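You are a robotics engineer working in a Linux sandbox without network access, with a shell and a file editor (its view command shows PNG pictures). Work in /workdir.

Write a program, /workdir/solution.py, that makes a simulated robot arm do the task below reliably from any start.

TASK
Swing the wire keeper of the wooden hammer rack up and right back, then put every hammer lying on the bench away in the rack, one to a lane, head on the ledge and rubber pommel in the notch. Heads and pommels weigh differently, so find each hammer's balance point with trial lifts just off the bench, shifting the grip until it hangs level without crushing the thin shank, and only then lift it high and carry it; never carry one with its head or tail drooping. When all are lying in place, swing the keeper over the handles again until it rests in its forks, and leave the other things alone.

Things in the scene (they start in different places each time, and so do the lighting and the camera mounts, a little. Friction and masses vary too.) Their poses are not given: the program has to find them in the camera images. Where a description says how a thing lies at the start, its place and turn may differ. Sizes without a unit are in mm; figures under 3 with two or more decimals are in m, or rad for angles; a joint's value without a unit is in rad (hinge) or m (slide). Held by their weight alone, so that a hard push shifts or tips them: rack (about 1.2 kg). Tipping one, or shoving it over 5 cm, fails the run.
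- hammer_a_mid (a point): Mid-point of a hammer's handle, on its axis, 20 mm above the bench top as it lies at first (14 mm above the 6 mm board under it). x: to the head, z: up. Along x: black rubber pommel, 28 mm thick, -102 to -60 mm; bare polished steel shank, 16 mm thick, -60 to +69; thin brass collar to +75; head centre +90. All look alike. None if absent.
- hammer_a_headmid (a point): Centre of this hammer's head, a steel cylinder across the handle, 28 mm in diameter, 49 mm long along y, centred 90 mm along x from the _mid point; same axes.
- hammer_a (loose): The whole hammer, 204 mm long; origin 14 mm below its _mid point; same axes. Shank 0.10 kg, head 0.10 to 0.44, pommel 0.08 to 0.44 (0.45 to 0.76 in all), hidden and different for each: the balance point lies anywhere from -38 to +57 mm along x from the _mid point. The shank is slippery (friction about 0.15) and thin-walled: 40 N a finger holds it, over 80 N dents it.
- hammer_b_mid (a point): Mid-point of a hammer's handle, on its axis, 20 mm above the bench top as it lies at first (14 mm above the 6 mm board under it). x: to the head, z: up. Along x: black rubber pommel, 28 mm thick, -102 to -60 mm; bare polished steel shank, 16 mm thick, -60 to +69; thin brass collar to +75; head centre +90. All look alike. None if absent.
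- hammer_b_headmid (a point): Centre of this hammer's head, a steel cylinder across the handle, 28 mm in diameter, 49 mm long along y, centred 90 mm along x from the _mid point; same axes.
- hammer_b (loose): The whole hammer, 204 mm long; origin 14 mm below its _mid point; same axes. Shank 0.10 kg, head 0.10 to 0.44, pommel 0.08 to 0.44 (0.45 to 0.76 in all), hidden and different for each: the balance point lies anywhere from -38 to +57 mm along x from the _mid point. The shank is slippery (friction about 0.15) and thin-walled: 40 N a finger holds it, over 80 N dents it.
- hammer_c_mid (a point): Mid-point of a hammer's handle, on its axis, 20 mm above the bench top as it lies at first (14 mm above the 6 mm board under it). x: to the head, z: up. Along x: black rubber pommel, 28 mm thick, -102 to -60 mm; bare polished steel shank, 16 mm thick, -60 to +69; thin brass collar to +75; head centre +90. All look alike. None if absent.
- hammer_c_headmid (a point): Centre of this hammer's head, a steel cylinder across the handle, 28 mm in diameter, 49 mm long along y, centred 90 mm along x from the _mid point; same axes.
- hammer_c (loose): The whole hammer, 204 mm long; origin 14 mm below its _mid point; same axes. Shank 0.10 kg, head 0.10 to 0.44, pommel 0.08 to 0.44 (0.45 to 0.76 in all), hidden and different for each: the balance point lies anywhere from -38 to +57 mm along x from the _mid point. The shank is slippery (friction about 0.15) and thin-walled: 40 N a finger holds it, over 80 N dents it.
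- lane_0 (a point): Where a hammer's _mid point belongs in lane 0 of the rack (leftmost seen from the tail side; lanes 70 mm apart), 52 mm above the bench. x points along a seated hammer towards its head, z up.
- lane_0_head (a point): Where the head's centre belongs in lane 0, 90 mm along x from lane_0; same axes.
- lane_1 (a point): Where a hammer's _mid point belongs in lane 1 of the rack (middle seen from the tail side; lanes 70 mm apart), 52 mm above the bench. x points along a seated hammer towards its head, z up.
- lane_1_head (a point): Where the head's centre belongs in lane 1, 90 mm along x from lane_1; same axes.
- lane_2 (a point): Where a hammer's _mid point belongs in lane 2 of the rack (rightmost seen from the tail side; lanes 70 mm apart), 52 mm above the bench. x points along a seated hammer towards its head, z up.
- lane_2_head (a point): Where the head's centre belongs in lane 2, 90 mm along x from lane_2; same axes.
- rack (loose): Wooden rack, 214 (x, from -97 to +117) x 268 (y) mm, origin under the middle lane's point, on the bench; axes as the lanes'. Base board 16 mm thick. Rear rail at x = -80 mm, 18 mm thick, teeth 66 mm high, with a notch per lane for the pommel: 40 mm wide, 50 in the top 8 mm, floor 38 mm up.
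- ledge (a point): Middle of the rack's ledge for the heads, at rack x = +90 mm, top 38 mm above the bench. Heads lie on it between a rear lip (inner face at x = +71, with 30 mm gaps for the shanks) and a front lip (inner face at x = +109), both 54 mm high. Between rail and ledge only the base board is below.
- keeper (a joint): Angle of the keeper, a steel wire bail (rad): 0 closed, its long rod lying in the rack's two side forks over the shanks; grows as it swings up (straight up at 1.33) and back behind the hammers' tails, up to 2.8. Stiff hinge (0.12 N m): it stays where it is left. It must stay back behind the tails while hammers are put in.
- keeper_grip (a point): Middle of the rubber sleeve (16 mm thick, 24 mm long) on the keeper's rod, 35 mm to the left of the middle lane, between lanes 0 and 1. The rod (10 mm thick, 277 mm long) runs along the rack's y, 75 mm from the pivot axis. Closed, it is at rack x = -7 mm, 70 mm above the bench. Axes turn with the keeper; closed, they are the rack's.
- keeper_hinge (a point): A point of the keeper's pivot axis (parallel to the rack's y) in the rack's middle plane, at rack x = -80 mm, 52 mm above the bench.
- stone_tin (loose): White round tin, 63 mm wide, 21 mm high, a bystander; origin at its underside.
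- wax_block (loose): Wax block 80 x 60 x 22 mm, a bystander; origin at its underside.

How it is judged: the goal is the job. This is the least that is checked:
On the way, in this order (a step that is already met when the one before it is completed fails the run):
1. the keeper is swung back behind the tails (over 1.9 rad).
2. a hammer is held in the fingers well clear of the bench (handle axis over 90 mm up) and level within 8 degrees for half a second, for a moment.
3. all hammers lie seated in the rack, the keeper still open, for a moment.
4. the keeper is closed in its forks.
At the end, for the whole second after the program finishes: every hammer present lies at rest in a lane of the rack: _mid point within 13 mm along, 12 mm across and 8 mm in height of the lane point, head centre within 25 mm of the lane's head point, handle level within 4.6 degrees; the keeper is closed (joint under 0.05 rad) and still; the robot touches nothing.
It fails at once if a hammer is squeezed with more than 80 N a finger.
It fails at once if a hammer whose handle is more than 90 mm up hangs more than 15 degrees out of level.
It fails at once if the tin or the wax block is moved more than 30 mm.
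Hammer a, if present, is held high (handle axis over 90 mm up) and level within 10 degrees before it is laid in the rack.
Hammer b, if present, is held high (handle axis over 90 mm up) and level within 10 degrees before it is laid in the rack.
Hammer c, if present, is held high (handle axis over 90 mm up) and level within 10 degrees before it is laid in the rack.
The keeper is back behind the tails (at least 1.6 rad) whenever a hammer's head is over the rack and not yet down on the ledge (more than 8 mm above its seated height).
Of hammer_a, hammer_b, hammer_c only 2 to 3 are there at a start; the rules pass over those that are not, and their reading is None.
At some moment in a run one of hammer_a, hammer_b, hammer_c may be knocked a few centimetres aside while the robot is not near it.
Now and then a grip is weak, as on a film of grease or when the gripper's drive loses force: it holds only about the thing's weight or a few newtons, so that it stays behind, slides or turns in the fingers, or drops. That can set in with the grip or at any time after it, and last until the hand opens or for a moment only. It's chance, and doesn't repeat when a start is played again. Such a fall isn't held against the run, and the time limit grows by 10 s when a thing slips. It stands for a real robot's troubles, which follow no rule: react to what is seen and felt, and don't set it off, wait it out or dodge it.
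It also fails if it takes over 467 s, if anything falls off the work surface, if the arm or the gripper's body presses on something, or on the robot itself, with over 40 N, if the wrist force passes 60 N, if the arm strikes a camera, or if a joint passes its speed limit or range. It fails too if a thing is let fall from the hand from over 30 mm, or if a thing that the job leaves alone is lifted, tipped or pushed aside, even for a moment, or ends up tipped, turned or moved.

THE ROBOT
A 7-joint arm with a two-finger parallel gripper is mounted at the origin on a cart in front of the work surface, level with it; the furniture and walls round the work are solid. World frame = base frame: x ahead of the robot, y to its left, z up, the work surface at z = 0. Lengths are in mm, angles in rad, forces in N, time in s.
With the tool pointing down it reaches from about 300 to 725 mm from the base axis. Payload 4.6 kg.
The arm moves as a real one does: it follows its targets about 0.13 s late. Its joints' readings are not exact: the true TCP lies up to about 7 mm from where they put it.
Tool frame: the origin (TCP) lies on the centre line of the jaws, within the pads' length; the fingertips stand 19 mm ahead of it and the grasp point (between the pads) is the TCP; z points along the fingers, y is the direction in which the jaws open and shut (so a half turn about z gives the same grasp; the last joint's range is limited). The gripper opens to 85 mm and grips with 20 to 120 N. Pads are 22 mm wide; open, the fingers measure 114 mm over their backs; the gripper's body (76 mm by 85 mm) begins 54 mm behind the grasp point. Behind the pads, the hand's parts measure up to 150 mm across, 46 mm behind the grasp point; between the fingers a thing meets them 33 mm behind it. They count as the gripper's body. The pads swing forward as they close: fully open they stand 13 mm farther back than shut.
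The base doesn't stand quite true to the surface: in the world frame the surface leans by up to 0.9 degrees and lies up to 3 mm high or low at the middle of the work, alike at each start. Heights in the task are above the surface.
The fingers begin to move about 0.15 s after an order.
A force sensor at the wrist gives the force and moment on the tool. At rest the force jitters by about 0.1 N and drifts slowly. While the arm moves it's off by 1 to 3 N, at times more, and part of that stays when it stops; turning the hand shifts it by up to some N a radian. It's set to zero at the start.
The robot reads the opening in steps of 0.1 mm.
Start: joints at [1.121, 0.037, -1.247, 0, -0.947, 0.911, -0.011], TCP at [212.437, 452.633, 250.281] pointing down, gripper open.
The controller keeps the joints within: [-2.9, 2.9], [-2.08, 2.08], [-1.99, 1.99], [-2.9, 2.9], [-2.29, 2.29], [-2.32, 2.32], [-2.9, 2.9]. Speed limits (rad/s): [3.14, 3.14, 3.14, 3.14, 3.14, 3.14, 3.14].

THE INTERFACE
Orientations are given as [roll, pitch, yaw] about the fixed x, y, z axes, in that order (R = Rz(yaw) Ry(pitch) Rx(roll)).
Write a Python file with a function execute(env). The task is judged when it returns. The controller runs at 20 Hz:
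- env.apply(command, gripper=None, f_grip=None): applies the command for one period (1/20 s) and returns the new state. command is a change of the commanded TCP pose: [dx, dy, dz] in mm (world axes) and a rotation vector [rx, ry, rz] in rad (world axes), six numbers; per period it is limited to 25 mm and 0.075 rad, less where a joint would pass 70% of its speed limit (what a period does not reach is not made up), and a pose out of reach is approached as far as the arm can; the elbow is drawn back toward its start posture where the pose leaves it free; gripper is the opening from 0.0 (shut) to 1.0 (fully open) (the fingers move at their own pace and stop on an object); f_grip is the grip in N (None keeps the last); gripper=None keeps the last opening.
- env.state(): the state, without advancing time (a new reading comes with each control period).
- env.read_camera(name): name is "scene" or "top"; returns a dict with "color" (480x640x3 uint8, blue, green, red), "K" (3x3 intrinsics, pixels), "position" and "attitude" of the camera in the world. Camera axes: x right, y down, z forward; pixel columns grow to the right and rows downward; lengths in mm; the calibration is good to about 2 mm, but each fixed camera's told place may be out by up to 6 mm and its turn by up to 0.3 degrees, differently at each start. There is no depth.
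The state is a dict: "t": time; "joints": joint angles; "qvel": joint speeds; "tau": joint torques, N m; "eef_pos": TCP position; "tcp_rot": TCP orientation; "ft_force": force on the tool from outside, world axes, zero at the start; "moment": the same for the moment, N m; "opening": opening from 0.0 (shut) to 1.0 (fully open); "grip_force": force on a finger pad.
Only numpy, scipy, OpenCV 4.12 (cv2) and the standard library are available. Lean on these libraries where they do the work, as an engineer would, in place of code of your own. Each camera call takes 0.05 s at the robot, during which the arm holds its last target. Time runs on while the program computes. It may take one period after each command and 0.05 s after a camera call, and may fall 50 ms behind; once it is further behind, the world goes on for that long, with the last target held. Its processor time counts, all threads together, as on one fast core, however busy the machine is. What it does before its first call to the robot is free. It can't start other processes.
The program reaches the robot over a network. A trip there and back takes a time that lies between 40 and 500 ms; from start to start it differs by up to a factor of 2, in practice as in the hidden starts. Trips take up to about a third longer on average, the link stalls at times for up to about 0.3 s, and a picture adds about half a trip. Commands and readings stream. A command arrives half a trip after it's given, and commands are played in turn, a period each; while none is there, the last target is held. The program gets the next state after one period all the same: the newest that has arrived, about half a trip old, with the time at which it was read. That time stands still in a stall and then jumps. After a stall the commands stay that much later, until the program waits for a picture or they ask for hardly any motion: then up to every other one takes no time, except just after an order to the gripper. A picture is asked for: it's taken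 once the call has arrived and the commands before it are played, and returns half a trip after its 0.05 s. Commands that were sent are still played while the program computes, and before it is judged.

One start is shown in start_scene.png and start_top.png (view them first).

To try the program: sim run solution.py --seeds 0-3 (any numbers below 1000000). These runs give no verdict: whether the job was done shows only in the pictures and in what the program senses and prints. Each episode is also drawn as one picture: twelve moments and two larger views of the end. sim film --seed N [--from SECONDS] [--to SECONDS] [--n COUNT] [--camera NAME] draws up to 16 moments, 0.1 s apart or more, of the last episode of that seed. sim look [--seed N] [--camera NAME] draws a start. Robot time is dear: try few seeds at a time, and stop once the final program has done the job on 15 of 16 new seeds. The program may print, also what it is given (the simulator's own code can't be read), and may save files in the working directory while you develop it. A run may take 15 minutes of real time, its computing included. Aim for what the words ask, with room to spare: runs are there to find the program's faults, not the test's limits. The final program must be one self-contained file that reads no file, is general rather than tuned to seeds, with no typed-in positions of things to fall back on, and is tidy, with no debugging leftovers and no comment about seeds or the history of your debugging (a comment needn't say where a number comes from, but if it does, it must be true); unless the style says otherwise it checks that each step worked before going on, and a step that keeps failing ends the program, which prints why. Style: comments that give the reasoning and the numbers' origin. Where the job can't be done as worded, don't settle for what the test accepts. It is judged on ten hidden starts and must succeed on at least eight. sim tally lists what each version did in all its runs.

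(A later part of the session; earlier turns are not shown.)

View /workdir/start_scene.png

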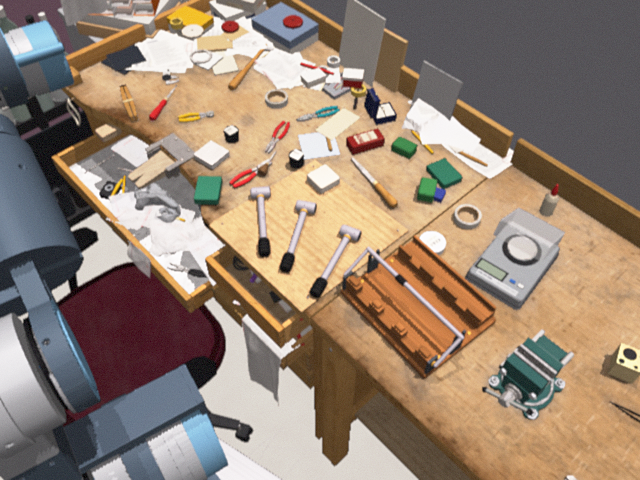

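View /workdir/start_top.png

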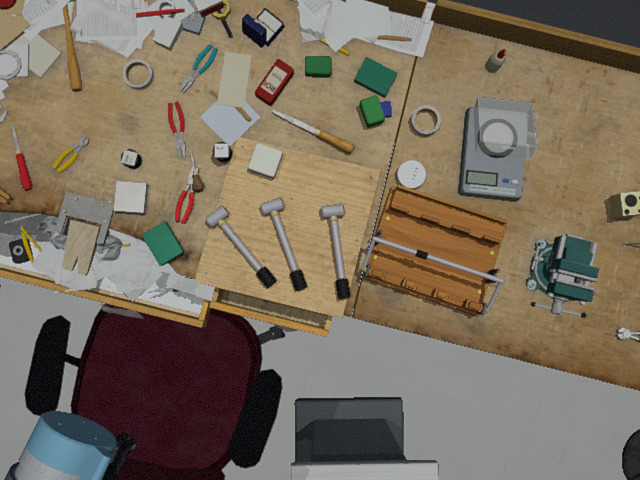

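```bash
cd /workdir; cat > p1.py <<'E'
"""Put the hammers away in the rack: open the keeper, balance and seat each hammer, close it.

Units are mm, rad, N and s. Things are located in the "bench frame": the world as the top
camera sees it, with the bench top at z = 0. The scene camera is registered to that frame on
the things both cameras see, and the arm is tied to it by looking at its fingertips and by
touching down with them. The stated errors of the cameras and the arm add up to over 10 mm,
while the rack leaves only 5 mm of play.

Sizes come from the task description unless a comment says that they were measured.
"""
from collections import namedtuple

import cv2
import numpy as np
from scipy import ndimage, optimize
from scipy.spatial.transform import Rotation

# Hammer, in its own frame (origin at the handle's mid-point, x to the head).
POMMEL_X, HEAD_X = -81.0, 90.0
LYING_Z, BOARD_Z = 20.0, 6.0

# Rack, in its own frame.
LANE_Y = (70.0, 0.0, -70.0)
SEATED_Z, BASE_Z = 52.0, 16.0
HINGE = np.array([-80.0, 0.0, 52.0])
SLEEVE = np.array([-7.0, 35.0, 70.0])          # with the keeper closed
# Brass screw heads on the base board, measured in top pictures relative to the closed keeper.
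SCREWS = np.array([[x, y, 17.0] for x in (45.0, -45.0) for y in (120.0, -120.0)])

FINGERTIP = 19.0                               # ahead of the TCP


class Failure(Exception):
    """A step did not work and trying again will not help."""


# ---------------------------------------------------------------------------- geometry

def wrap(angle):
    return (angle + np.pi) % (2 * np.pi) - np.pi


def rotation(yaw, pitch=0.0):
    """Rz(yaw) Ry(pitch); a positive pitch dips the x axis."""
    c, s, cp, sp = np.cos(yaw), np.sin(yaw), np.cos(pitch), np.sin(pitch)
    return np.array([[c * cp, -s, c * sp], [s * cp, c, s * sp], [-sp, 0.0, cp]])


class Frame(namedtuple("Frame", "x y z yaw pitch")):
    """Pose of a hammer or of the rack."""

    def at(self, local):
        return np.asarray(local, float) @ rotation(self.yaw, self.pitch).T + self[:3]

    def local(self, point):
        return (np.asarray(point, float) - self[:3]) @ rotation(self.yaw, self.pitch)


def swung(local, angle):
    """Rack coordinates of points of the closed keeper once it has swung up by `angle`."""
    return (local - HINGE) @ rotation(0.0, -angle).T + HINGE


def cylinder(axis, centre, length, diameter, chamfer=0.0):
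    """Vertices of a cylinder along coordinate axis 0 or 1."""
    a = np.linspace(0, 2 * np.pi, 16, endpoint=False)
    half, r = length / 2, diameter / 2
    rings = [(-half, r - chamfer), (half, r - chamfer), (chamfer - half, r), (half - chamfer, r)]
    v = np.vstack([np.c_[np.full(16, h), q * np.cos(a), q * np.sin(a)] for h, q in rings])
    return v[:, [axis, 1 - axis, 2]] + centre


def grid(xs, ys, z=0.0):
    return np.array([[x, y, z] for x in xs for y in ys], float)


# A model is a list of convex parts, each with the image channel that shows its outline.
WARMTH, TONE = 0, 1
HAMMER = [(cylinder(0, [POMMEL_X, 0, 0], 42, 28, 3), TONE),
          (cylinder(0, [8, 0, 0], 150, 16), WARMTH),
          (cylinder(1, [HEAD_X, 0, 0], 49, 28, 2), WARMTH)]
KEEPER = [(cylinder(1, SLEEVE, 24, 16), TONE),
          (cylinder(1, SLEEVE * [1, 0, 1], 277, 10), WARMTH)]
# The shut fingers about the TCP (z up); their taper was measured in scene pictures.
FINGERS = [(np.vstack([grid((-11, 11), (-8, 8), -FINGERTIP),
                       grid((-11, 11), (-13, 13), 4.0),
                       grid((-11, 11), (-13, 13), 20.0)]), WARMTH)]


def placed(model, transform):
    return [(transform(vertices), channel) for vertices, channel in model]


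def keeper_at(rack, angle):
    return placed(KEEPER, lambda v: rack.at(swung(v, angle)))


# ---------------------------------------------------------------------------- vision

class View:
    """One picture with its camera, and the channels derived from it."""

    def __init__(self, shot, correction=(np.eye(3), np.zeros(3))):
        turn, shift = correction               # takes bench points to where this camera sees them
        self.K = np.asarray(shot["K"], float)
        self.R = turn.T @ Rotation.from_euler("xyz", shot["attitude"]).as_matrix()
        self.position = turn.T @ (np.asarray(shot["position"], float) - shift)
        b, g, r = cv2.split(cv2.GaussianBlur(shot["color"].astype(np.float32), (0, 0), 0.6))
        # Warmth is about 1 on wood, lit or shaded, and 0 on steel. The 250 keeps black
        # things, whose hue is only noise and glare, near 0 as well.
        warmth = (r - b) / (r + g + b + 250) / 0.11
        # Tone is near 0 on black rubber and saturates early, so that shadows hardly show.
        self.red = r / np.median(r)
        self.channels = (warmth, np.minimum(self.red / 0.7, 1.0))
        # Brass is greener than any blend of wood and grey.
        self.brass = g - 0.55 * r - 0.45 * b

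    def project(self, points):
        q = (points - self.position) @ self.R @ self.K.T
        return q[..., :2] / q[..., 2:]

    def on_plane(self, pixel, z):
        ray = self.R @ np.linalg.solve(self.K, [pixel[0], pixel[1], 1.0])
        return self.position + ray * (z - self.position[2]) / ray[2]

    def at_height(self, point, z):
        """The point at height z that this camera cannot tell from `point`."""
        return self.on_plane(self.project(point), z)


def sample(image, pixels):
    return ndimage.map_coordinates(image, [pixels[..., 1], pixels[..., 0]], order=1, mode="nearest")


class Outline:
    """Points about 1.5 px apart on the visible outline of a model, with outward normals."""

    def __init__(self, view, parts, only=None):
        self.view = view
        images = [view.project(vertices).astype(np.float32) for vertices, _ in parts]
        hulls = [cv2.convexHull(image, returnPoints=False).ravel() for image in images]
        rows, first = [], 0
        for k, (image, hull) in enumerate(zip(images, hulls)):
            if only is None or k in only:
                ring = np.append(hull, hull[0])
                edges = np.diff(image[ring], axis=0)
                lengths = np.linalg.norm(edges, axis=1) + 1e-9
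                ends = np.cumsum(lengths)
                others = [images[j][hulls[j]] for j in range(len(parts)) if j != k]
                for s in np.arange(0.5, ends[-1], 1.5):
                    i = np.searchsorted(ends, s)
                    share = 1 - (ends[i] - s) / lengths[i]
                    pixel = image[ring[i]] + share * edges[i]
                    # Where two parts meet there is no clean edge against the background.
                    if all(cv2.pointPolygonTest(o, tuple(map(float, pixel)), True) < -1.5
                           for o in others):
                        rows.append([first + ring[i], first + ring[i + 1], share, parts[k][1],
                                     edges[i, 1] / lengths[i], -edges[i, 0] / lengths[i]])
            first += len(image)
        rows = np.array(rows)
        self.a, self.b = rows[:, 0].astype(int), rows[:, 1].astype(int)
        self.share, self.channel, self.normals = rows[:, 2:3], rows[:, 3].astype(int), rows[:, 4:]

    def pixels(self, parts):
        v = np.vstack([vertices for vertices, _ in parts])
        return self.view.project(v[self.a] * (1 - self.share) + v[self.b] * self.share)

    def step(self, pixels):
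        """Rise of each point's channel from 1 px inside to 1 px outside; pixels[..., point, 2]."""
        rise = np.empty(pixels.shape[:-1])
        for c, image in enumerate(self.view.channels):
            m = self.channel == c
            p, n = pixels[..., m, :], self.normals[m]
            rise[..., m] = sample(image, p + n) - sample(image, p - n)
        return rise

    def contrast(self, pixels):
        """How well the outline sits on edges; capped so that a few strong ones cannot win."""
        return np.clip(self.step(pixels), -0.5, 0.5).mean(axis=-1)

    def best_shift(self, pixels, reach):
        span = np.arange(-reach, reach + 1.0)
        shifts = grid(span, span)[:, :2]
        return shifts[np.argmax(self.contrast(pixels + shifts[:, None]))]

    def edges(self, pixels, reach):
        """Position along its normal of the strongest edge near each point, and whether it has one."""
        span = np.arange(-reach, reach + 0.01, 0.2)
        rise = self.step(pixels + span[:, None, None] * self.normals)
        peak = rise.max(axis=0)
        weight = np.maximum(rise - 0.75 * peak, 0) + 1e-9
        inner = (rise.argmax(axis=0) > 0) & (rise.argmax(axis=0) < len(span) - 1)
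        # Measured: a clean edge rises by 0.3 to 1 and wood grain by less than 0.15.
        return ((pixels * self.normals).sum(1) + span @ weight / weight.sum(0),
                inner & (peak > 0.18))


def fit_outline(views, shape, start, spread, search=0, only=None):
    """Fit the parameters of `shape` (parameters -> parts) to the edges in the pictures.

    `spread` is how far each parameter may plausibly be from `start`, `search` how many pixels
    the outline may be off to begin with. Returns the parameters and the share of the outline
    that ends up on an edge.
    """
    start, spread = np.array(start, float), np.array(spread, float)
    # Blur and glare make things look a little fatter or thinner: one swell per view and channel.
    u = np.zeros(len(start) + 2 * len(views))
    for reach in (3.0, 2.4, 2.0):
        parts = shape(start + spread * u[:len(start)])
        marks = []
        for view in views:
            outline = Outline(view, parts, only)
            pixels = outline.pixels(parts)
            if search:
                pixels = pixels + outline.best_shift(pixels, search)
            marks.append((outline, *outline.edges(pixels, reach)))

        def misses(u):
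            parts = shape(start + spread * u[:len(start)])
            swell = 0.3 * u[len(start):].reshape(-1, 2)
            return np.concatenate([((o.pixels(parts) * o.normals).sum(1) + s[o.channel] - edge)[found]
                                   for (o, edge, found), s in zip(marks, swell)])

        u = optimize.least_squares(lambda u: np.r_[misses(u), 0.4 * u], u, f_scale=0.5,
                                   loss="soft_l1" if search else "cauchy",
                                   ftol=1e-4, max_nfev=25).x
        search = 0
    support = np.sum(np.abs(misses(u)) < 1.0) / sum(len(found) for _, _, found in marks)
    return start + spread * u[:len(start)], support


YAWS = np.linspace(-np.pi, np.pi, 144, endpoint=False)


def dark_spots(top, z, blur):
    """Bench points of the dark blobs that the arm could reach."""
    smooth = cv2.GaussianBlur(top.red, (0, 0), blur)
    rows, columns = np.nonzero((smooth == ndimage.minimum_filter(smooth, 7)) & (smooth < 0.55))
    points = [top.on_plane(pixel, z) for pixel in zip(columns, rows)]
    return [p for p in points if p[0] > 0 and 250 < np.hypot(p[0], p[1]) < 900]


def spin(top, mask, centre, pattern):
    """For each of YAWS, the share of `pattern` (turned about `centre`) that falls on `mask`."""
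    xy = (pattern[:, 0] + 1j * pattern[:, 1]) * np.exp(1j * YAWS)[:, None]
    points = np.stack([xy.real, xy.imag, np.zeros(xy.shape)], axis=-1) + centre
    return sample(mask, top.project(points)).mean(axis=1)


def masks(top):
    """Steel, black and wood pixels of a top picture."""
    grey, dark = top.channels[WARMTH] < 0.45, top.red < 0.5
    return [m.astype(np.float32) for m in (grey & ~dark, dark, ~grey)]


def sight_hammers(top):
    """Rough poses of everything that looks like a hammer from above, best first, with scores."""
    steel, black, wood = masks(top)
    from_pommel = [-POMMEL_X, 0, 0]
    sightings = []
    for spot in dark_spots(top, LYING_Z, 3.5):
        score = (spin(top, black, spot, grid((-13, 0, 13), (-9, 0, 9)))
                 * spin(top, steel, spot, grid(range(-45, 61, 8), [0]) + from_pommel)
                 * spin(top, steel, spot, grid([HEAD_X], (-16, -8, 0, 8, 16)) + from_pommel)
                 * spin(top, 1 - steel, spot, grid(range(-45, 61, 15), (-17, 17)) + from_pommel))
        yaw = YAWS[np.argmax(score)]
        mid = spot + rotation(yaw) @ from_pommel
        sightings.append((score.max(), Frame(*mid, yaw, 0.0)))
    distinct = []
    for score, hammer in sorted(sightings, reverse=True):
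        if score > 0.3 and all(np.linalg.norm(h.local(hammer[:3])) > 20 for _, h in distinct):
            distinct.append((score, hammer))
    return distinct


def fit_from_above(top, rough):
    """A hammer's pose from the top picture alone, taking it to lie level on the board."""
    def frame(p):
        return Frame(p[0], p[1], LYING_Z, p[2], 0.0)
    p, _ = fit_outline([top], lambda p: placed(HAMMER, frame(p).at),
                       [rough.x, rough.y, rough.yaw], [10, 10, 0.1], search=4)
    return frame(p)


def fit_in_stereo(top, scene, rough):
    """A hammer's pose however it lies: on the board, in a lane or across the rack."""
    flat = fit_from_above(top, rough)
    outline = Outline(scene, placed(HAMMER, flat.at))

    def raised(z_pommel, z_head):
        a = top.at_height(flat.at([POMMEL_X, 0, 0]), z_pommel)
        d = top.at_height(flat.at([HEAD_X, 0, 0]), z_head) - a
        return Frame(*(a + d * -POMMEL_X / (HEAD_X - POMMEL_X)), np.arctan2(d[1], d[0]),
                     -np.arctan2(d[2], np.hypot(d[0], d[1])))

    # From lying on the bare bench (14 mm) to lying on the forks (under 100 mm).
    heights = np.arange(14.0, 100.0, 6.0)
    guesses = [raised(a, b) for a in heights for b in heights]
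    pixels = np.array([outline.pixels(placed(HAMMER, g.at)) for g in guesses])
    p, _ = fit_outline([top, scene], lambda p: placed(HAMMER, Frame(*p).at),
                       guesses[np.argmax(outline.contrast(pixels))], [8, 8, 8, 0.1, 0.1])
    return Frame(*p)


def find_screws(view, rack, reach):
    """Indices and pixels of the rack's screws that show within `reach` px of their places."""
    spots = cv2.GaussianBlur(view.brass, (0, 0), 1.2) - cv2.GaussianBlur(view.brass, (0, 0), 3.5)
    span = np.arange(-reach, reach + 0.01, 0.25)
    shifts = grid(span, span)[:, :2]
    indices, pixels = [], []
    for i, pixel in enumerate(view.project(rack.at(SCREWS))):
        values = sample(spots, pixel + shifts)
        if values.max() > 5:
            best = pixel + shifts[np.argmax(values)]
            near = np.linalg.norm(pixel + shifts - best, axis=1) < 2.5
            weight = np.maximum(values - values.max() / 2, 0) * near
            indices.append(i)
            pixels.append(pixel + weight @ shifts / weight.sum())
    return indices, np.array(pixels)


def fit_rack(top, rack):
    """The rack's pose from its screws, given where it last was (within about 15 mm)."""
    def frame(p):
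        return Frame(p[0], p[1], 0.0, p[2], 0.0)
    for reach in (7, 3):
        indices, pixels = find_screws(top, rack, reach)
        if len(indices) < 2:
            return None
        fit = optimize.least_squares(
            lambda p: (top.project(frame(p).at(SCREWS[indices])) - pixels).ravel(),
            [rack.x, rack.y, rack.yaw], loss="soft_l1", f_scale=0.5, x_scale=[1, 1, 0.01])
        rack = frame(fit.x)
    return rack if np.abs(fit.fun).max() < 1.5 else None


def find_rack(top):
    """The rack with its keeper closed: a black sleeve on a steel rod, with wood on both sides."""
    steel, _, wood = masks(top)
    along = np.r_[-160:-20:10, 25:100:10]      # the rod, measured from the sleeve
    best, rack = 0.5, None
    for spot in dark_spots(top, SLEEVE[2], 2.0):
        score = (spin(top, steel, spot, grid([0], along))
                 * spin(top, wood, spot, grid((-18, 18, 40), along[2:-1])))
        if score.max() > best:
            best, yaw = score.max(), YAWS[np.argmax(score)]
            rack = Frame(*(spot - rotation(yaw) @ SLEEVE), yaw, 0.0)
    return rack and fit_rack(top, rack)


def fit_keeper(views, rack):
    """The keeper's angle: the black sleeve is sought along its arc, then the outline fitted."""
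    angles = np.arange(0.0, 2.81, 0.02)
    patch = SLEEVE + grid((-4, 0, 4), (-8, 0, 8))
    arc = np.array([rack.at(swung(patch, a)) for a in angles])
    tone = sum(sample(v.channels[TONE], v.project(arc)).mean(axis=1) for v in views)
    (angle,), _ = fit_outline(views, lambda p: keeper_at(rack, p[0]), [angles[np.argmin(tone)]], [0.1])
    return angle


def register_scene(shot, rack, hammers):
    """The rigid correction that makes the scene camera agree with the top camera."""
    parts = keeper_at(rack, 0.0) + [p for h in hammers for p in placed(HAMMER, h.at)]
    centre = np.mean([rack[:3]] + [h[:3] for h in hammers], axis=0)

    def correction(p):
        turn = Rotation.from_rotvec(p[3:]).as_matrix()
        return turn, p[:3] + centre - turn @ centre

    def shape(p):
        turn, shift = correction(p)
        return placed(parts, lambda v: v @ turn.T + shift)

    # Each camera may be out by 6 mm and 0.3 degrees (7 mm at this range): 13 px at worst.
    p, support = fit_outline([View(shot)], shape, np.zeros(6), [12] * 3 + [0.012] * 3, search=13)
    return correction(p), support
E
cat > t1.py <<'E'
from p1 import *
import p1,pickle,glob,time
np.set_printoptions(precision=2,suppress=True,linewidth=200)
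def draw(im,v,parts,S=3):
    o=Outline(v,parts)
    for p in o.pixels(parts): cv2.circle(im,tuple(((p+.5)*S).astype(int)),1,(0,255,0),-1)
I=[];D=[]
for f in sorted(glob.glob('data/g*')):
    d=pickle.load(open(f,'rb'));t=time.process_time()
    top=View(d['top'][0]);S=sight_hammers(top);rack=find_rack(top)
    print(f,[round(float(s),2) for s,_ in S],rack and np.array(rack))
    if rack is None: continue
    H=[fit_from_above(top,h) for s,h in S]
    fr=lambda p:Frame(p[0],p[1],0,p[2],0)
    p,su=fit_outline([top],lambda p:keeper_at(fr(p),0),[rack.x,rack.y,rack.yaw],[10,10,.1],search=3)
    i,px=find_screws(top,rack,3);L=np.array([fr(p).local(top.on_plane(q,17))[:2] for q in px]);print('  screws',L.ravel(),su)
    if len(L)==4:D.append(L)
    c,su=register_scene(d['scene'][0],rack,H);sc=View(d['scene'][0],c)
    i,px=find_screws(sc,rack,3);print('  reg',su,Rotation.from_matrix(c[0]).as_rotvec()*57,i,(px-sc.project(rack.at(SCREWS[i]))).ravel() if i else '','keeper',round(fit_keeper([top,sc],rack),3))
    for h in H:
        g=fit_in_stereo(top,sc,h);print('  ',np.array(h)[[0,1,3]],(np.array(g)-h)*[1,1,1,57,57])
    print('  time',time.process_time()-t)
    if len(I)<2:
        r=[]
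        for n,v in(('top',top),('scene',sc)):
            im=cv2.resize(d[n][0]['color'],None,fx=3,fy=3,interpolation=cv2.INTER_CUBIC);draw(im,v,keeper_at(rack,0)+[p for h in H for p in placed(HAMMER,h.at)]);r.append(im[500:1150,600:1550])
        I.append(np.hstack(r))
print(np.mean(D,0),np.std(D,0));cv2.imwrite('m.png',np.vstack(I))
E
OMP_NUM_THREADS=1 python3 t1.py
```

View /workdir/m.png

```text
data/g0_498377.pkl [1.0, 1.0, 0.49, 0.47, 0.41, 0.4, 0.4, 0.36, 0.36, 0.36, 0.35, 0.35, 0.35, 0.34, 0.34, 0.33, 0.33, 0.32, 0.32, 0.31, 0.31, 0.31, 0.3, 0.3] [ 584.27 -172.36    0.     -0.17    0.  ]
  screws [  48.28  125.96   48.17 -113.4   -41.76  125.82  -41.58 -113.4 ] 0.8606060606060606
  reg 0.1874180865006553 [0.78 0.93 0.39] [0, 2, 3] [ 0.24  0.58 -0.07  0.89 -0.83  1.95] keeper 0.179
   [618.09  38.63   0.11] [-0.3  -0.   -1.49 -0.04 -1.38]
   [616.57 138.44   0.45] [-0.24  0.03 -1.09 -0.11 -1.18]
   [131.44 253.38  -3.46] [ 30.09 -13.32  16.97 354.53 -16.3 ]
   [147.36 553.05   3.17] [   0.84    0.23    0.77 -356.55   -4.12]
   [485.59 506.36   1.31] [ -1.64 -18.75  36.81   1.58   6.84]
   [434.6  631.43   0.28] [-0.51 -1.8  13.25  9.41 16.39]
   [304.48 633.52   2.6 ] [  6.18 -14.03  35.61  -4.95  17.55]
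   [154.96 243.59  -3.52] [ 18.7   -3.04  40.08 358.75   3.1 ]
   [416.96 611.99   0.07] [  5.3  -14.93  28.46 -17.81 -23.01]
   [388.13 204.11  -2.44] [ -1.2   -2.3   43.37  -1.61 -10.87]
   [191.91 545.33   1.17] [ 20.25 -11.6   62.8   -0.3    7.93]
   [150.67 281.22  -2.14] [ -1.71  -1.23   9.76   3.86 -10.26]
   [648.07 499.52   1.23] [ -6.01  -3.43  24.35   1.66 -18.22]
   [297.39 155.41  -1.54] [-8.19  1.11  5.93 -6.16 20.04]
   [116.18 275.82   3.14] [  24.71   -6.09   66.   -354.78   -5.91]
   [370.59 207.14  -1.78] [ 2.16 -3.29 17.96  0.29 14.6 ]
   [743.6  480.55   0.36] [-5.1   0.44 -0.3  -1.77 -7.58]
   [452.1  593.81   0.86] [ 9.37  2.99 17.19  5.19 20.54]
   [194.86 540.49   2.79] [  2.55 -11.74  44.47   7.71 -19.59]
   [425.31 148.34  -1.53] [ 2.56  1.27 34.5  -4.14  9.37]
   [196.74 142.73   2.85] [  7.88   0.78  46.02  -2.27 -21.1 ]
   [277.43 172.95  -1.24] [11.95 -3.62 76.88 -0.52  2.89]
   [486.04 490.15   0.64] [ -0.33 -14.68  50.45   6.11  22.89]
   [477.78 263.74   1.05] [ 1.88 -1.87 29.33  1.14 23.3 ]
  time 4.405423425
data/g1_498194.pkl [1.0, 1.0, 1.0, 0.49, 0.45, 0.43, 0.43, 0.39, 0.38, 0.37, 0.37, 0.37, 0.36, 0.35, 0.34, 0.32, 0.32, 0.32, 0.32, 0.31, 0.31] [ 554.08 -175.58    0.     -0.33    0.  ]
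  screws [  50.06  117.67   50.27 -120.28  -39.55  117.37  -39.27 -120.39] 0.8658536585365854
  reg 0.2467889908256881 [-0.1  -0.26  0.18] [0, 1, 2, 3] [-0.32  0.72 -1.73  0.82 -0.12  0.55 -1.86  0.86] keeper 0.262
   [626.88 166.35   0.14] [-0.12  0.02 -0.05  0.03 -0.28]
   [608.74 251.29   0.68] [-0.05 -0.07  0.87 -0.08  0.09]
   [610.17  79.21  -0.19] [-0.08  0.07 -0.55  0.08 -0.08]
   [309.52 623.18  -0.02] [  1.59 -14.54  36.68   0.98   2.15]
   [137.23 574.89   3.01] [  9.95  13.14  46.99  31.14 -22.36]
   [  77.5  -536.74    2.96] [  10.64    5.4    40.38 -339.99   19.59]
   [303.79 648.25   2.7 ] [ 14.21 -15.13  25.51  -5.48  19.07]
   [355.18 220.62  -0.02] [ 3.55 -2.74 25.68 -0.42 -9.49]
   [380.63 208.61  -2.46] [ 4.51 -4.3  41.81  1.9  -9.18]
   [419.75 154.35  -1.53] [ -7.3   -4.56  62.59 -14.6    8.33]
   [408.17 614.34   0.11] [  5.49 -26.26  59.5  -21.64 -19.68]
   [  83.2  -530.98    2.88] [17.92 29.73 72.28  3.63  4.02]
   [134.33 300.3   -2.92] [ -0.74  -5.33  20.32   0.51 -10.45]
   [180.39 556.89   1.29] [ 17.02 -32.96  71.15  -4.52  -1.21]
   [148.13 275.73  -2.09] [  4.4   -2.98  12.05   1.73 -11.47]
   [587.04 441.81  -2.82] [ -6.87 -15.89  57.87   0.09  -5.13]
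   [176.75 536.22   1.23] [ 10.08 -18.79  47.31   6.22  19.73]
   [416.48 592.21   0.92] [ -8.59  -9.5   38.49  -6.17 -20.1 ]
   [412.53 617.8   -0.71] [ -0.47 -16.67  31.42  -4.49 -24.8 ]
   [146.35 318.04  -2.7 ] [  1.87 -21.31  31.05 -12.52   7.58]
   [  28.54 -531.85    2.88] [ 14.59  22.42  53.33 -12.73 -18.95]
  time 3.787230909999999
data/g2_499499.pkl [1.0, 1.0, 0.42, 0.41, 0.39, 0.37, 0.37, 0.37, 0.37, 0.36, 0.35, 0.35, 0.34, 0.32, 0.32, 0.32, 0.32, 0.32, 0.31, 0.31, 0.31] [ 544.89 -178.56    0.     -0.41    0.  ]
  screws [  52.82  116.91   52.87 -122.93  -37.02  117.1   -37.05 -122.85] 0.8963414634146342
  reg 0.21605550049554015 [-0.26 -0.53  0.15] [0, 1, 2, 3] [-0.2   0.67 -0.55  1.12 -0.3   0.63 -1.07  0.58] keeper 0.344
   [617.48 239.43   0.57] [-0.07 -0.05  0.45 -0.04 -0.15]
   [591.   130.33   0.39] [ 0.    0.06 -0.76  0.05 -0.14]
   [316.19 631.4    2.71] [ 13.03 -17.49  36.04  -6.03  18.99]
   [135.35 286.48  -2.91] [ -2.18  -6.5   29.56   2.15 -17.32]
   [372.12 611.35   0.12] [ -0.76 -18.2   44.76  -8.54 -20.54]
   [643.53 508.05   1.25] [ -1.29  -4.11  21.42   0.87 -14.52]
   [479.66 495.46   1.31] [ -3.38 -16.64  10.59  -0.83 -12.96]
   [165.37 257.82  -2.08] [  2.51  -6.32  13.57  -0.68 -13.54]
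   [370.08 198.71  -1.81] [ 0.79  6.38  4.94 -5.35 -4.87]
   [283.8  162.88  -1.18] [  4.38  -7.57  63.29  -4.15 -12.1 ]
   [396.17 196.55  -2.36] [  5.37   0.59  34.09   2.56 -24.34]
   [422.48 141.91  -1.57] [ 3.43 -7.15 78.3  -5.11 15.1 ]
   [158.85 293.24  -2.83] [ -9.32 -12.41  40.11  -3.45  -3.77]
   [460.29 578.83   1.33] [ -1.53 -12.13  16.43  -1.62  -8.08]
   [264.85 189.71  -0.91] [22.73  3.25 49.54  0.05 33.78]
   [209.95 588.81   1.63] [ 15.51 -25.12  63.17  -3.51 -12.93]
   [188.19 129.36   3.1 ] [ 10.32  -4.23  71.43   1.47 -16.34]
   [297.25 145.89  -1.45] [ 6.32 -9.1  76.83 -2.88 -1.61]
   [483.13 482.65   0.68] [ 4.91 -4.61 32.89  2.56 11.87]
   [519.55 492.78   0.32] [ 0.04 -3.99 10.23  0.49  0.21]
   [588.09 421.85  -2.82] [ 0.39  1.87 -5.12 -0.53 -0.76]
  time 3.588230757
data/g3_484203.pkl [1.0, 1.0, 0.53, 0.42, 0.41, 0.39, 0.39, 0.36, 0.35, 0.35, 0.34, 0.34, 0.33, 0.33, 0.32, 0.32, 0.32, 0.3] [ 597.2  -175.03    0.     -0.16    0.  ]
  screws [  53.67  118.3    53.58 -120.89  -36.41  118.64  -36.57 -120.92] 0.8888888888888888
  reg 0.19468186134852802 [0.48 0.7  0.49] [0, 2] [ 0.11  0.74 -0.11  1.13] keeper 0.36
   [600.22 228.64   0.71] [-0.07 -0.03 -2.21 -0.17 -1.6 ]
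   [590.7  103.91   0.28] [-0.35  0.05 -1.43 -0.05 -0.89]
   [264.59  42.84   1.58] [-0.48 -0.42  1.86 -1.31 -9.66]
   [  69.64 -558.58    3.06] [  11.24   14.48   32.74 -349.33   17.82]
   [386.25 201.73  -2.44] [ 4.99  0.99  8.44  1.85 -6.05]
   [415.76 613.98   0.15] [ -4.74 -22.86  44.02 -15.67 -33.02]
   [485.8  513.41   1.31] [  1.05 -16.17  64.95  -0.58  -2.28]
   [343.31 619.79   0.  ] [ 1.12 -9.16 22.86  8.68 19.28]
   [294.53 651.04   2.61] [  4.09 -16.34  37.98  -0.81   8.16]
   [174.48 268.62  -2.15] [ 4.97 -0.65 18.27  5.85 -1.17]
   [142.51 303.04  -2.84] [  1.22 -21.53  71.8   -7.39   4.68]
   [350.43 198.53  -1.76] [-0.1  -1.75 25.42  2.65 -5.21]
   [205.15 549.88   2.73] [  5.53 -13.93  42.98   1.39  -1.57]
   [310.15 149.76  -1.59] [ 3.77 -9.52 86.46 -4.04  6.02]
   [166.9 581.8   2.2] [ 5.37 -6.35 27.77  3.87 14.03]
   [422.89 148.42  -1.52] [ 4.92 -9.87 74.34 -6.78  3.75]
   [273.86 136.23  -1.68] [14.88 -1.96 51.32  6.08 -0.37]
   [444.32  97.95  -1.44] [ 0.22 -0.74 13.37 -0.77 14.41]
  time 3.0463937280000017
data/g4_500415.pkl [1.0, 1.0, 0.54, 0.43, 0.42, 0.4, 0.4, 0.38, 0.37, 0.36, 0.35, 0.35, 0.33, 0.33, 0.33, 0.32, 0.31, 0.3, 0.3, 0.3] [ 568.63 -172.98    0.     -0.42    0.  ]
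  screws [  47.39  123.51   47.16 -114.66  -42.19  123.72  -42.28 -114.34] 0.874251497005988
  reg 0.22008324661810613 [0.31 0.29 0.68] [0, 1, 2, 3] [ 0.1   0.56 -0.67  0.51  0.09  0.64 -0.83  0.33] keeper 0.159
   [605.34 248.46   0.74] [ 0.04  0.13 -1.32 -0.12 -0.83]
   [596.   178.72   0.38] [ 0.01  0.07 -0.4   0.02 -0.04]
   [321.88 624.87  -0.08] [  0.76   7.05 -13.91  -0.8   -5.25]
   [412.06 614.2    0.21] [  7.46 -21.78  55.67   9.04  25.88]
   [303.89 643.08   2.67] [  9.62 -16.4   31.93  -8.04  24.08]
   [131.67 576.48   2.95] [ 34.15 -36.47 112.4   14.1  -34.54]
   [408.79 608.63   0.1 ] [  0.16 -30.96  76.26   2.99  12.53]
   [281.44 121.7   -1.74] [ 5.06 -7.38 29.13 -4.64 21.9 ]
   [134.   226.26  -3.15] [ 30.78  -9.25  55.39 356.55   3.71]
   [382.82 203.16  -2.41] [ 2.81 -0.71 19.1   0.9  -4.37]
   [418.12 147.35  -1.59] [ 2.8  -0.5  32.77 -5.51 22.2 ]
   [359.51 218.91  -2.26] [  8.43   0.6   47.26  -4.43 -16.42]
   [273.95 -13.13  -1.61] [13.55  9.97 85.94 -4.11 24.38]
   [168.02 229.3   -2.9 ] [ -2.05   3.55 -10.51  -1.61   2.09]
   [512.96 494.57  -0.98] [  3.39 -12.33  25.69   7.44  33.61]
   [443.4  588.04   0.86] [ 9.34  2.41 21.82  5.41 17.75]
   [480.   488.82   0.64] [ 0.41 -3.81 13.3   0.5   5.44]
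   [200.97 594.83   1.69] [ 5.28 -8.64 23.32 -0.02  7.28]
   [473.29 585.06   1.37] [ -5.48   1.18  -7.89  -1.53 -17.23]
   [422.25  99.45  -1.66] [-2.31 -5.84 58.85 -4.44 12.63]
  time 3.4167617200000002
data/g5_474561.pkl [1.0, 1.0, 1.0, 0.4, 0.4, 0.4, 0.39, 0.39, 0.38, 0.38, 0.37, 0.36, 0.36, 0.35, 0.35, 0.33, 0.33, 0.33, 0.32, 0.32, 0.32, 0.32, 0.31, 0.31] [ 539.55 -183.57    0.     -0.3     0.  ]
  screws [  50.67  117.93   50.1  -120.4   -39.17  117.97  -39.11 -120.16] 0.8695652173913043
  reg 0.2128214685054044 [0.88 1.   0.8 ] [0, 1, 2, 3] [-0.29  0.11 -0.79  0.07 -0.45  0.57 -0.84 -0.1 ] keeper 0.269
   [632.72 160.78   0.23] [-0.13 -0.   -0.23 -0.01 -0.74]
   [623.08 250.63   0.68] [ 0.08  0.03 -1.23 -0.14 -0.64]
   [597.66  81.34   0.02] [-0.4   0.07 -0.17  0.04 -0.81]
   [164.21 561.92   2.99] [ 12.8  -18.29  54.72  -6.44  18.1 ]
   [145.01 280.85  -1.56] [  2.73 -11.03  39.51 -15.03  21.95]
   [347.93 616.75  -0.03] [  3.82 -15.89  36.2   -3.19 -13.94]
   [202.51 543.54   2.74] [-8.58 -1.31 15.58  2.31 -4.79]
   [297.22 635.14   2.55] [  5.79 -20.77  53.41  -4.82  15.48]
   [442.8  200.37  -1.83] [ 4.19 -4.07 55.51 -0.47  0.2 ]
   [268.69   1.51  -1.59] [12.44  3.12 90.94 -2.99 20.69]
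   [390.56 222.97  -1.34] [ 1.51  1.41 42.07  0.58 -9.71]
   [477.7  501.72   1.31] [ -2.2  -20.83  42.66   0.83   8.75]
   [166.19 284.64  -2.44] [  6.81 -14.14  13.2   -4.06   6.39]
   [235.39 591.86   1.42] [  4.13 -13.72  53.82   1.32  -4.02]
   [268.7  174.53  -1.18] [23.19  2.23 59.78  8.31 16.06]
   [267.73 147.32  -1.16] [-16.17  15.66  32.35   4.56 -24.2 ]
   [  56.48 -553.46    2.97] [14.31 20.16 41.74  0.72  4.41]
   [420.13 111.46  -1.64] [ 5.93 -4.07 55.05  2.09 26.99]
   [509.3  487.24  -0.98] [ 3.3  -5.19 31.26  4.91 18.01]
   [359.43 209.67  -1.51] [ 2.02 -4.32 41.09 -7.62 28.87]
   [268.27 662.76   1.31] [  8.1  -32.53  69.86   1.43  -0.22]
   [ 60.77 296.97  -2.93] [ 18.92 -11.55  80.97   2.12  -7.22]
   [309.61 147.65  -1.63] [11.08 -8.42 63.39 -9.11  5.38]
   [484.9  575.68  -1.06] [ -1.66 -19.93  72.7    2.01  10.66]
  time 4.574730217999999
data/g6_482333.pkl [0.98, 0.97, 0.69, 0.49, 0.43, 0.41, 0.38, 0.36, 0.36, 0.35, 0.34, 0.33, 0.33, 0.3, 0.3] [ 542.36 -170.31    0.     -0.16    0.  ]
  screws [  47.15  124.88   46.94 -114.51  -42.88  125.37  -42.8  -114.59] 0.9447852760736196
  reg 0.24339839265212398 [ 0.13 -0.61  0.31] [0, 1, 2, 3] [-0.24  0.52  0.12  0.73 -0.27  0.42 -0.77  0.6 ] keeper 0.108
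   [642.98  66.01   0.25] [-0.19  0.   -0.94 -0.03 -0.61]
   [602.5  227.56   0.64] [-0.13 -0.08 -0.06 -0.15 -0.76]
   [328.53 618.88  -0.17] [ 17.59 -31.93  69.67  -3.48  -7.97]
   [150.52 579.22   2.92] [ 16.52 -23.02  59.16   1.15  -2.71]
   [305.82 641.48   2.61] [  9.07 -17.27  36.4   -5.09  14.58]
   [147.88 294.97  -1.48] [ 14.71 -22.11  73.37  -1.47  12.73]
   [411.63 607.09   0.17] [ 22.87 -13.9   35.36 -20.92 -40.77]
   [136.48 266.2   -2.04] [ -0.11   2.7   18.26  -8.53 -10.34]
   [392.79 219.22  -1.33] [ 47.87  10.98  63.61 -27.73   3.76]
   [590.93 424.12  -2.68] [-1.46 -4.86 12.79  0.7  -8.42]
   [462.9  597.63   1.32] [-2.87  2.92 -4.15 -0.39 -1.82]
   [224.98 593.57   1.49] [  7.64  -8.53  32.53  -4.61 -17.89]
   [ 72.77 741.31  -2.89] [ 18.43 -31.62  41.95   9.87 -22.81]
   [513.83 489.27  -0.97] [  1.04 -12.84  38.31   7.37  28.33]
   [ 41.09 577.77   2.97] [ 28.52 -26.78  71.    -2.57   7.69]
  time 3.002245719000001
data/g7_473507.pkl [1.0, 1.0, 0.44, 0.42, 0.4, 0.4, 0.39, 0.38, 0.36, 0.36, 0.35, 0.33, 0.33, 0.32, 0.32, 0.32, 0.31, 0.31, 0.31, 0.3, 0.3] [ 589.52 -172.26    0.     -0.21    0.  ]
  screws [  55.18  118.69   55.11 -120.74  -34.75  118.66  -35.02 -120.38] 0.9135802469135802
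  reg 0.18299776286353467 [-0.67 -0.47  0.11] [0, 1, 2] [-0.96  0.71 -2.25  1.18 -0.54  0.48] keeper 0.411
   [617.29 257.03   0.61] [ 0.06  0.01 -1.   -0.06 -0.67]
   [594.95 110.2    0.13] [-0.16  0.12 -0.75  0.1   0.43]
   [165.2  554.11   3.15] [  15.36  -26.97   82.65 -358.59    2.05]
   [121.29 230.72  -2.94] [ 10.49  11.3   23.6  345.9   -2.91]
   [403.42 604.4   -0.01] [ 2.64 -0.87 -9.   -7.92 -5.66]
   [444.14 201.82  -1.82] [  2.79 -11.04  58.82  -0.6    0.32]
   [296.54 641.34   2.62] [ 2.43 -4.76  9.89  0.5  -1.23]
   [353.74 213.36  -0.05] [ 2.45 -5.49 71.53 -0.13  6.44]
   [500.01 496.67   0.48] [ 4.9  -3.16  2.45  6.74  8.99]
   [390.67 215.54  -1.35] [  1.29   3.58  47.02   0.91 -10.99]
   [730.18 482.88   0.3 ] [-0.94  0.91  4.42 -2.51 -5.85]
   [157.74 241.03  -3.03] [ 15.05   0.29  38.71  -5.61 -14.88]
   [360.36 241.46  -1.36] [  7.32 -11.88  67.28  -2.65  -5.97]
   [265.39  23.21   1.6 ] [12.67  8.47 70.07 -1.71  5.78]
   [271.32  50.14   1.54] [  6.21   7.92  43.16  -3.6  -24.2 ]
   [  63.88 -561.58    2.95] [ 0.34  0.03 10.74  5.49  7.08]
   [232.01 592.32   1.41] [-0.07  0.13  9.51  0.86  3.96]
   [288.06 677.9    2.87] [-17.29 -19.48  35.19   2.76   6.69]
   [288.89 161.51  -1.26] [  7.52   7.22  28.73   6.86 -18.81]
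   [468.99 580.52   1.39] [ -2.33  -0.6    8.88   1.02 -14.36]
   [423.47 110.87  -1.58] [ 2.26  4.49 68.87 -1.56 27.41]
  time 4.042416255000003
data/g8_499544.pkl [1.0, 1.0, 0.69, 0.44, 0.44, 0.41, 0.41, 0.37, 0.36, 0.36, 0.36, 0.36, 0.35, 0.35, 0.34, 0.34, 0.34, 0.34, 0.33, 0.33, 0.32, 0.32, 0.32, 0.31, 0.31, 0.31, 0.31, 0.31, 0.31] [ 548.54 -188.49    0.     -0.19    0.  ]
  screws [  54.66  118.44   54.37 -120.55  -35.66  118.32  -35.34 -120.11] 0.9202453987730062
  reg 0.17317356010823348 [0.19 0.3  0.2 ] [0, 1, 2, 3] [-0.36  0.58 -0.82  1.3  -0.6   0.61 -2.2   0.73] keeper 0.363
   [603.9  169.36   0.47] [-0.03 -0.02 -0.05 -0.11 -0.44]
   [598.13  65.16   0.04] [-0.12  0.04 -0.48  0.06 -0.12]
   [331.04 624.18  -0.18] [ 6.   -9.93 23.71  5.19 14.86]
   [291.53 642.29   2.72] [  3.71 -19.73  54.58   3.62  -7.13]
   [199.43 599.18   1.18] [-1.56 -4.3   4.14 -5.05 -8.24]
   [133.83 549.16   3.16] [   0.28   -0.49    2.02 -357.35   -2.37]
   [414.81 612.7    0.21] [  1.79 -17.99  48.56  -3.73 -11.4 ]
   [174.37 549.76   1.37] [ 17.76 -25.22  80.59  -9.45 -21.46]
   [294.76 133.91  -1.27] [-11.24   7.07  49.31   3.6   -8.64]
   [740.45 483.04   0.32] [-3.36  1.05 -3.28 -0.93 -8.02]
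   [425.69 146.93  -1.53] [ 3.93 -3.18 57.75 -8.43 10.38]
   [392.59 202.04  -2.4 ] [-0.84  0.73  6.92 -1.05 -2.39]
   [410.68 607.38   0.09] [ 13.98 -12.57  29.8  -20.86 -27.16]
   [142.69 840.47   1.55] [  5.15 -19.97  22.14   7.25  24.  ]
   [147.98 274.54  -2.14] [-1.58 -0.89 30.18  5.05 -8.35]
   [487.15 490.41   0.6 ] [ -4.05 -19.14  54.42  10.39  22.59]
   [482.88 503.47   1.32] [ -3.12 -22.11  29.13   0.06  -0.59]
   [157.5  313.96  -2.67] [13.92 -5.71 43.24 -0.26  4.65]
   [523.14 498.8    0.32] [-0.54 -0.78 -0.01 -2.02 -4.24]
   [355.59 202.44  -1.84] [ 0.98 -8.89 21.45 -1.04 -0.48]
   [287.53  47.03  -1.54] [ 2.31  0.45 18.58 -2.78 14.54]
   [683.94 466.42   0.59] [-1.03 -5.09  5.24 -0.87  6.45]
   [291.65 160.95  -1.05] [  1.8   10.68  27.28  -5.44 -14.99]
   [289.5  -12.31  -1.52] [ 7.08  4.57 53.23 -5.78 30.47]
   [285.12 199.43  -0.8 ] [ 14.28   5.15  47.03   4.26 -18.89]
   [268.03 -15.14  -1.35] [ 28.44   7.57  52.75 -15.11  30.02]
   [237.03 178.96  -2.93] [ 19.46  14.39  15.06 342.03  23.48]
   [  59.22 -574.66    3.36] [   3.86    5.49   -0.57 -363.37   -3.85]
   [474.91 588.61  -0.81] [ 0.62 -4.36 14.08  0.74 -0.51]
  time 5.365441783999998
data/g9_472188.pkl [1.0, 1.0, 0.41, 0.4, 0.4, 0.38, 0.37, 0.36, 0.35, 0.35, 0.33, 0.33, 0.33, 0.31, 0.31, 0.3, 0.3, 0.3] [ 553.79 -176.43    0.     -0.31    0.  ]
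  screws [  53.49  118.52   53.52 -120.59  -36.85  118.48  -36.81 -120.7 ] 0.9090909090909091
  reg 0.2324561403508772 [ 0.24 -0.5   0.47] [0, 1, 2, 3] [-0.04  1.01 -0.73  1.51 -0.27  0.8  -0.2   0.81] keeper 0.359
   [619.81 137.6    0.32] [-0.12  0.04 -0.99 -0.04 -0.35]
   [614.84 247.55   0.61] [-0.08 -0.06 -0.25 -0.15 -0.75]
   [204.08 548.25   2.46] [ 3.56 -1.61 16.67 -1.7  19.88]
   [400.05 215.84  -1.4 ] [  4.39 -12.62  51.62   0.42 -13.19]
   [435.39 623.81   0.23] [  3.15 -24.23  55.19  13.64  27.3 ]
   [153.23 310.02  -1.42] [  6.39   8.97  30.7    1.78 -13.4 ]
   [258.2  593.65   1.23] [ 10.14 -22.58  73.93   2.12   0.42]
   [356.89 615.63  -0.02] [  3.64 -14.71  38.58  -2.63  -7.63]
   [389.73 614.04   0.14] [ -6.54 -11.45   1.32 -10.88  -2.5 ]
   [168.72 266.25  -2.03] [18.41 26.96 -7.21  2.96 15.2 ]
   [326.41 634.67  -2.93] [ -2.06 -10.83  23.24  -3.51   7.08]
   [454.43 590.95  -0.32] [  8.25 -19.    45.49   2.12  10.08]
   [513.4  487.47  -0.99] [ -0.92 -21.21  76.02   1.3    2.81]
   [307.86 687.     2.74] [  8.01 -31.21  72.03  -2.     4.86]
   [173.54 249.71  -1.23] [ 8.26 -8.02 30.47 -2.68 17.34]
   [572.89 413.36  -2.68] [  0.12  -1.9    9.85   6.83 -15.67]
   [ 75.73 729.85  -2.88] [ 13.74 -19.48  44.37  13.7  -24.5 ]
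   [430.91 113.63  -1.55] [ 4.59 -7.75 55.63  0.63 34.75]
  time 2.974050271000003
[[  51.34  120.08]
 [  51.21 -118.89]
 [ -38.62  120.14]
 [ -38.58 -118.78]] [[2.87 3.16]
 [2.91 3.18]
 [2.76 3.23]
 [2.72 3.16]]
```

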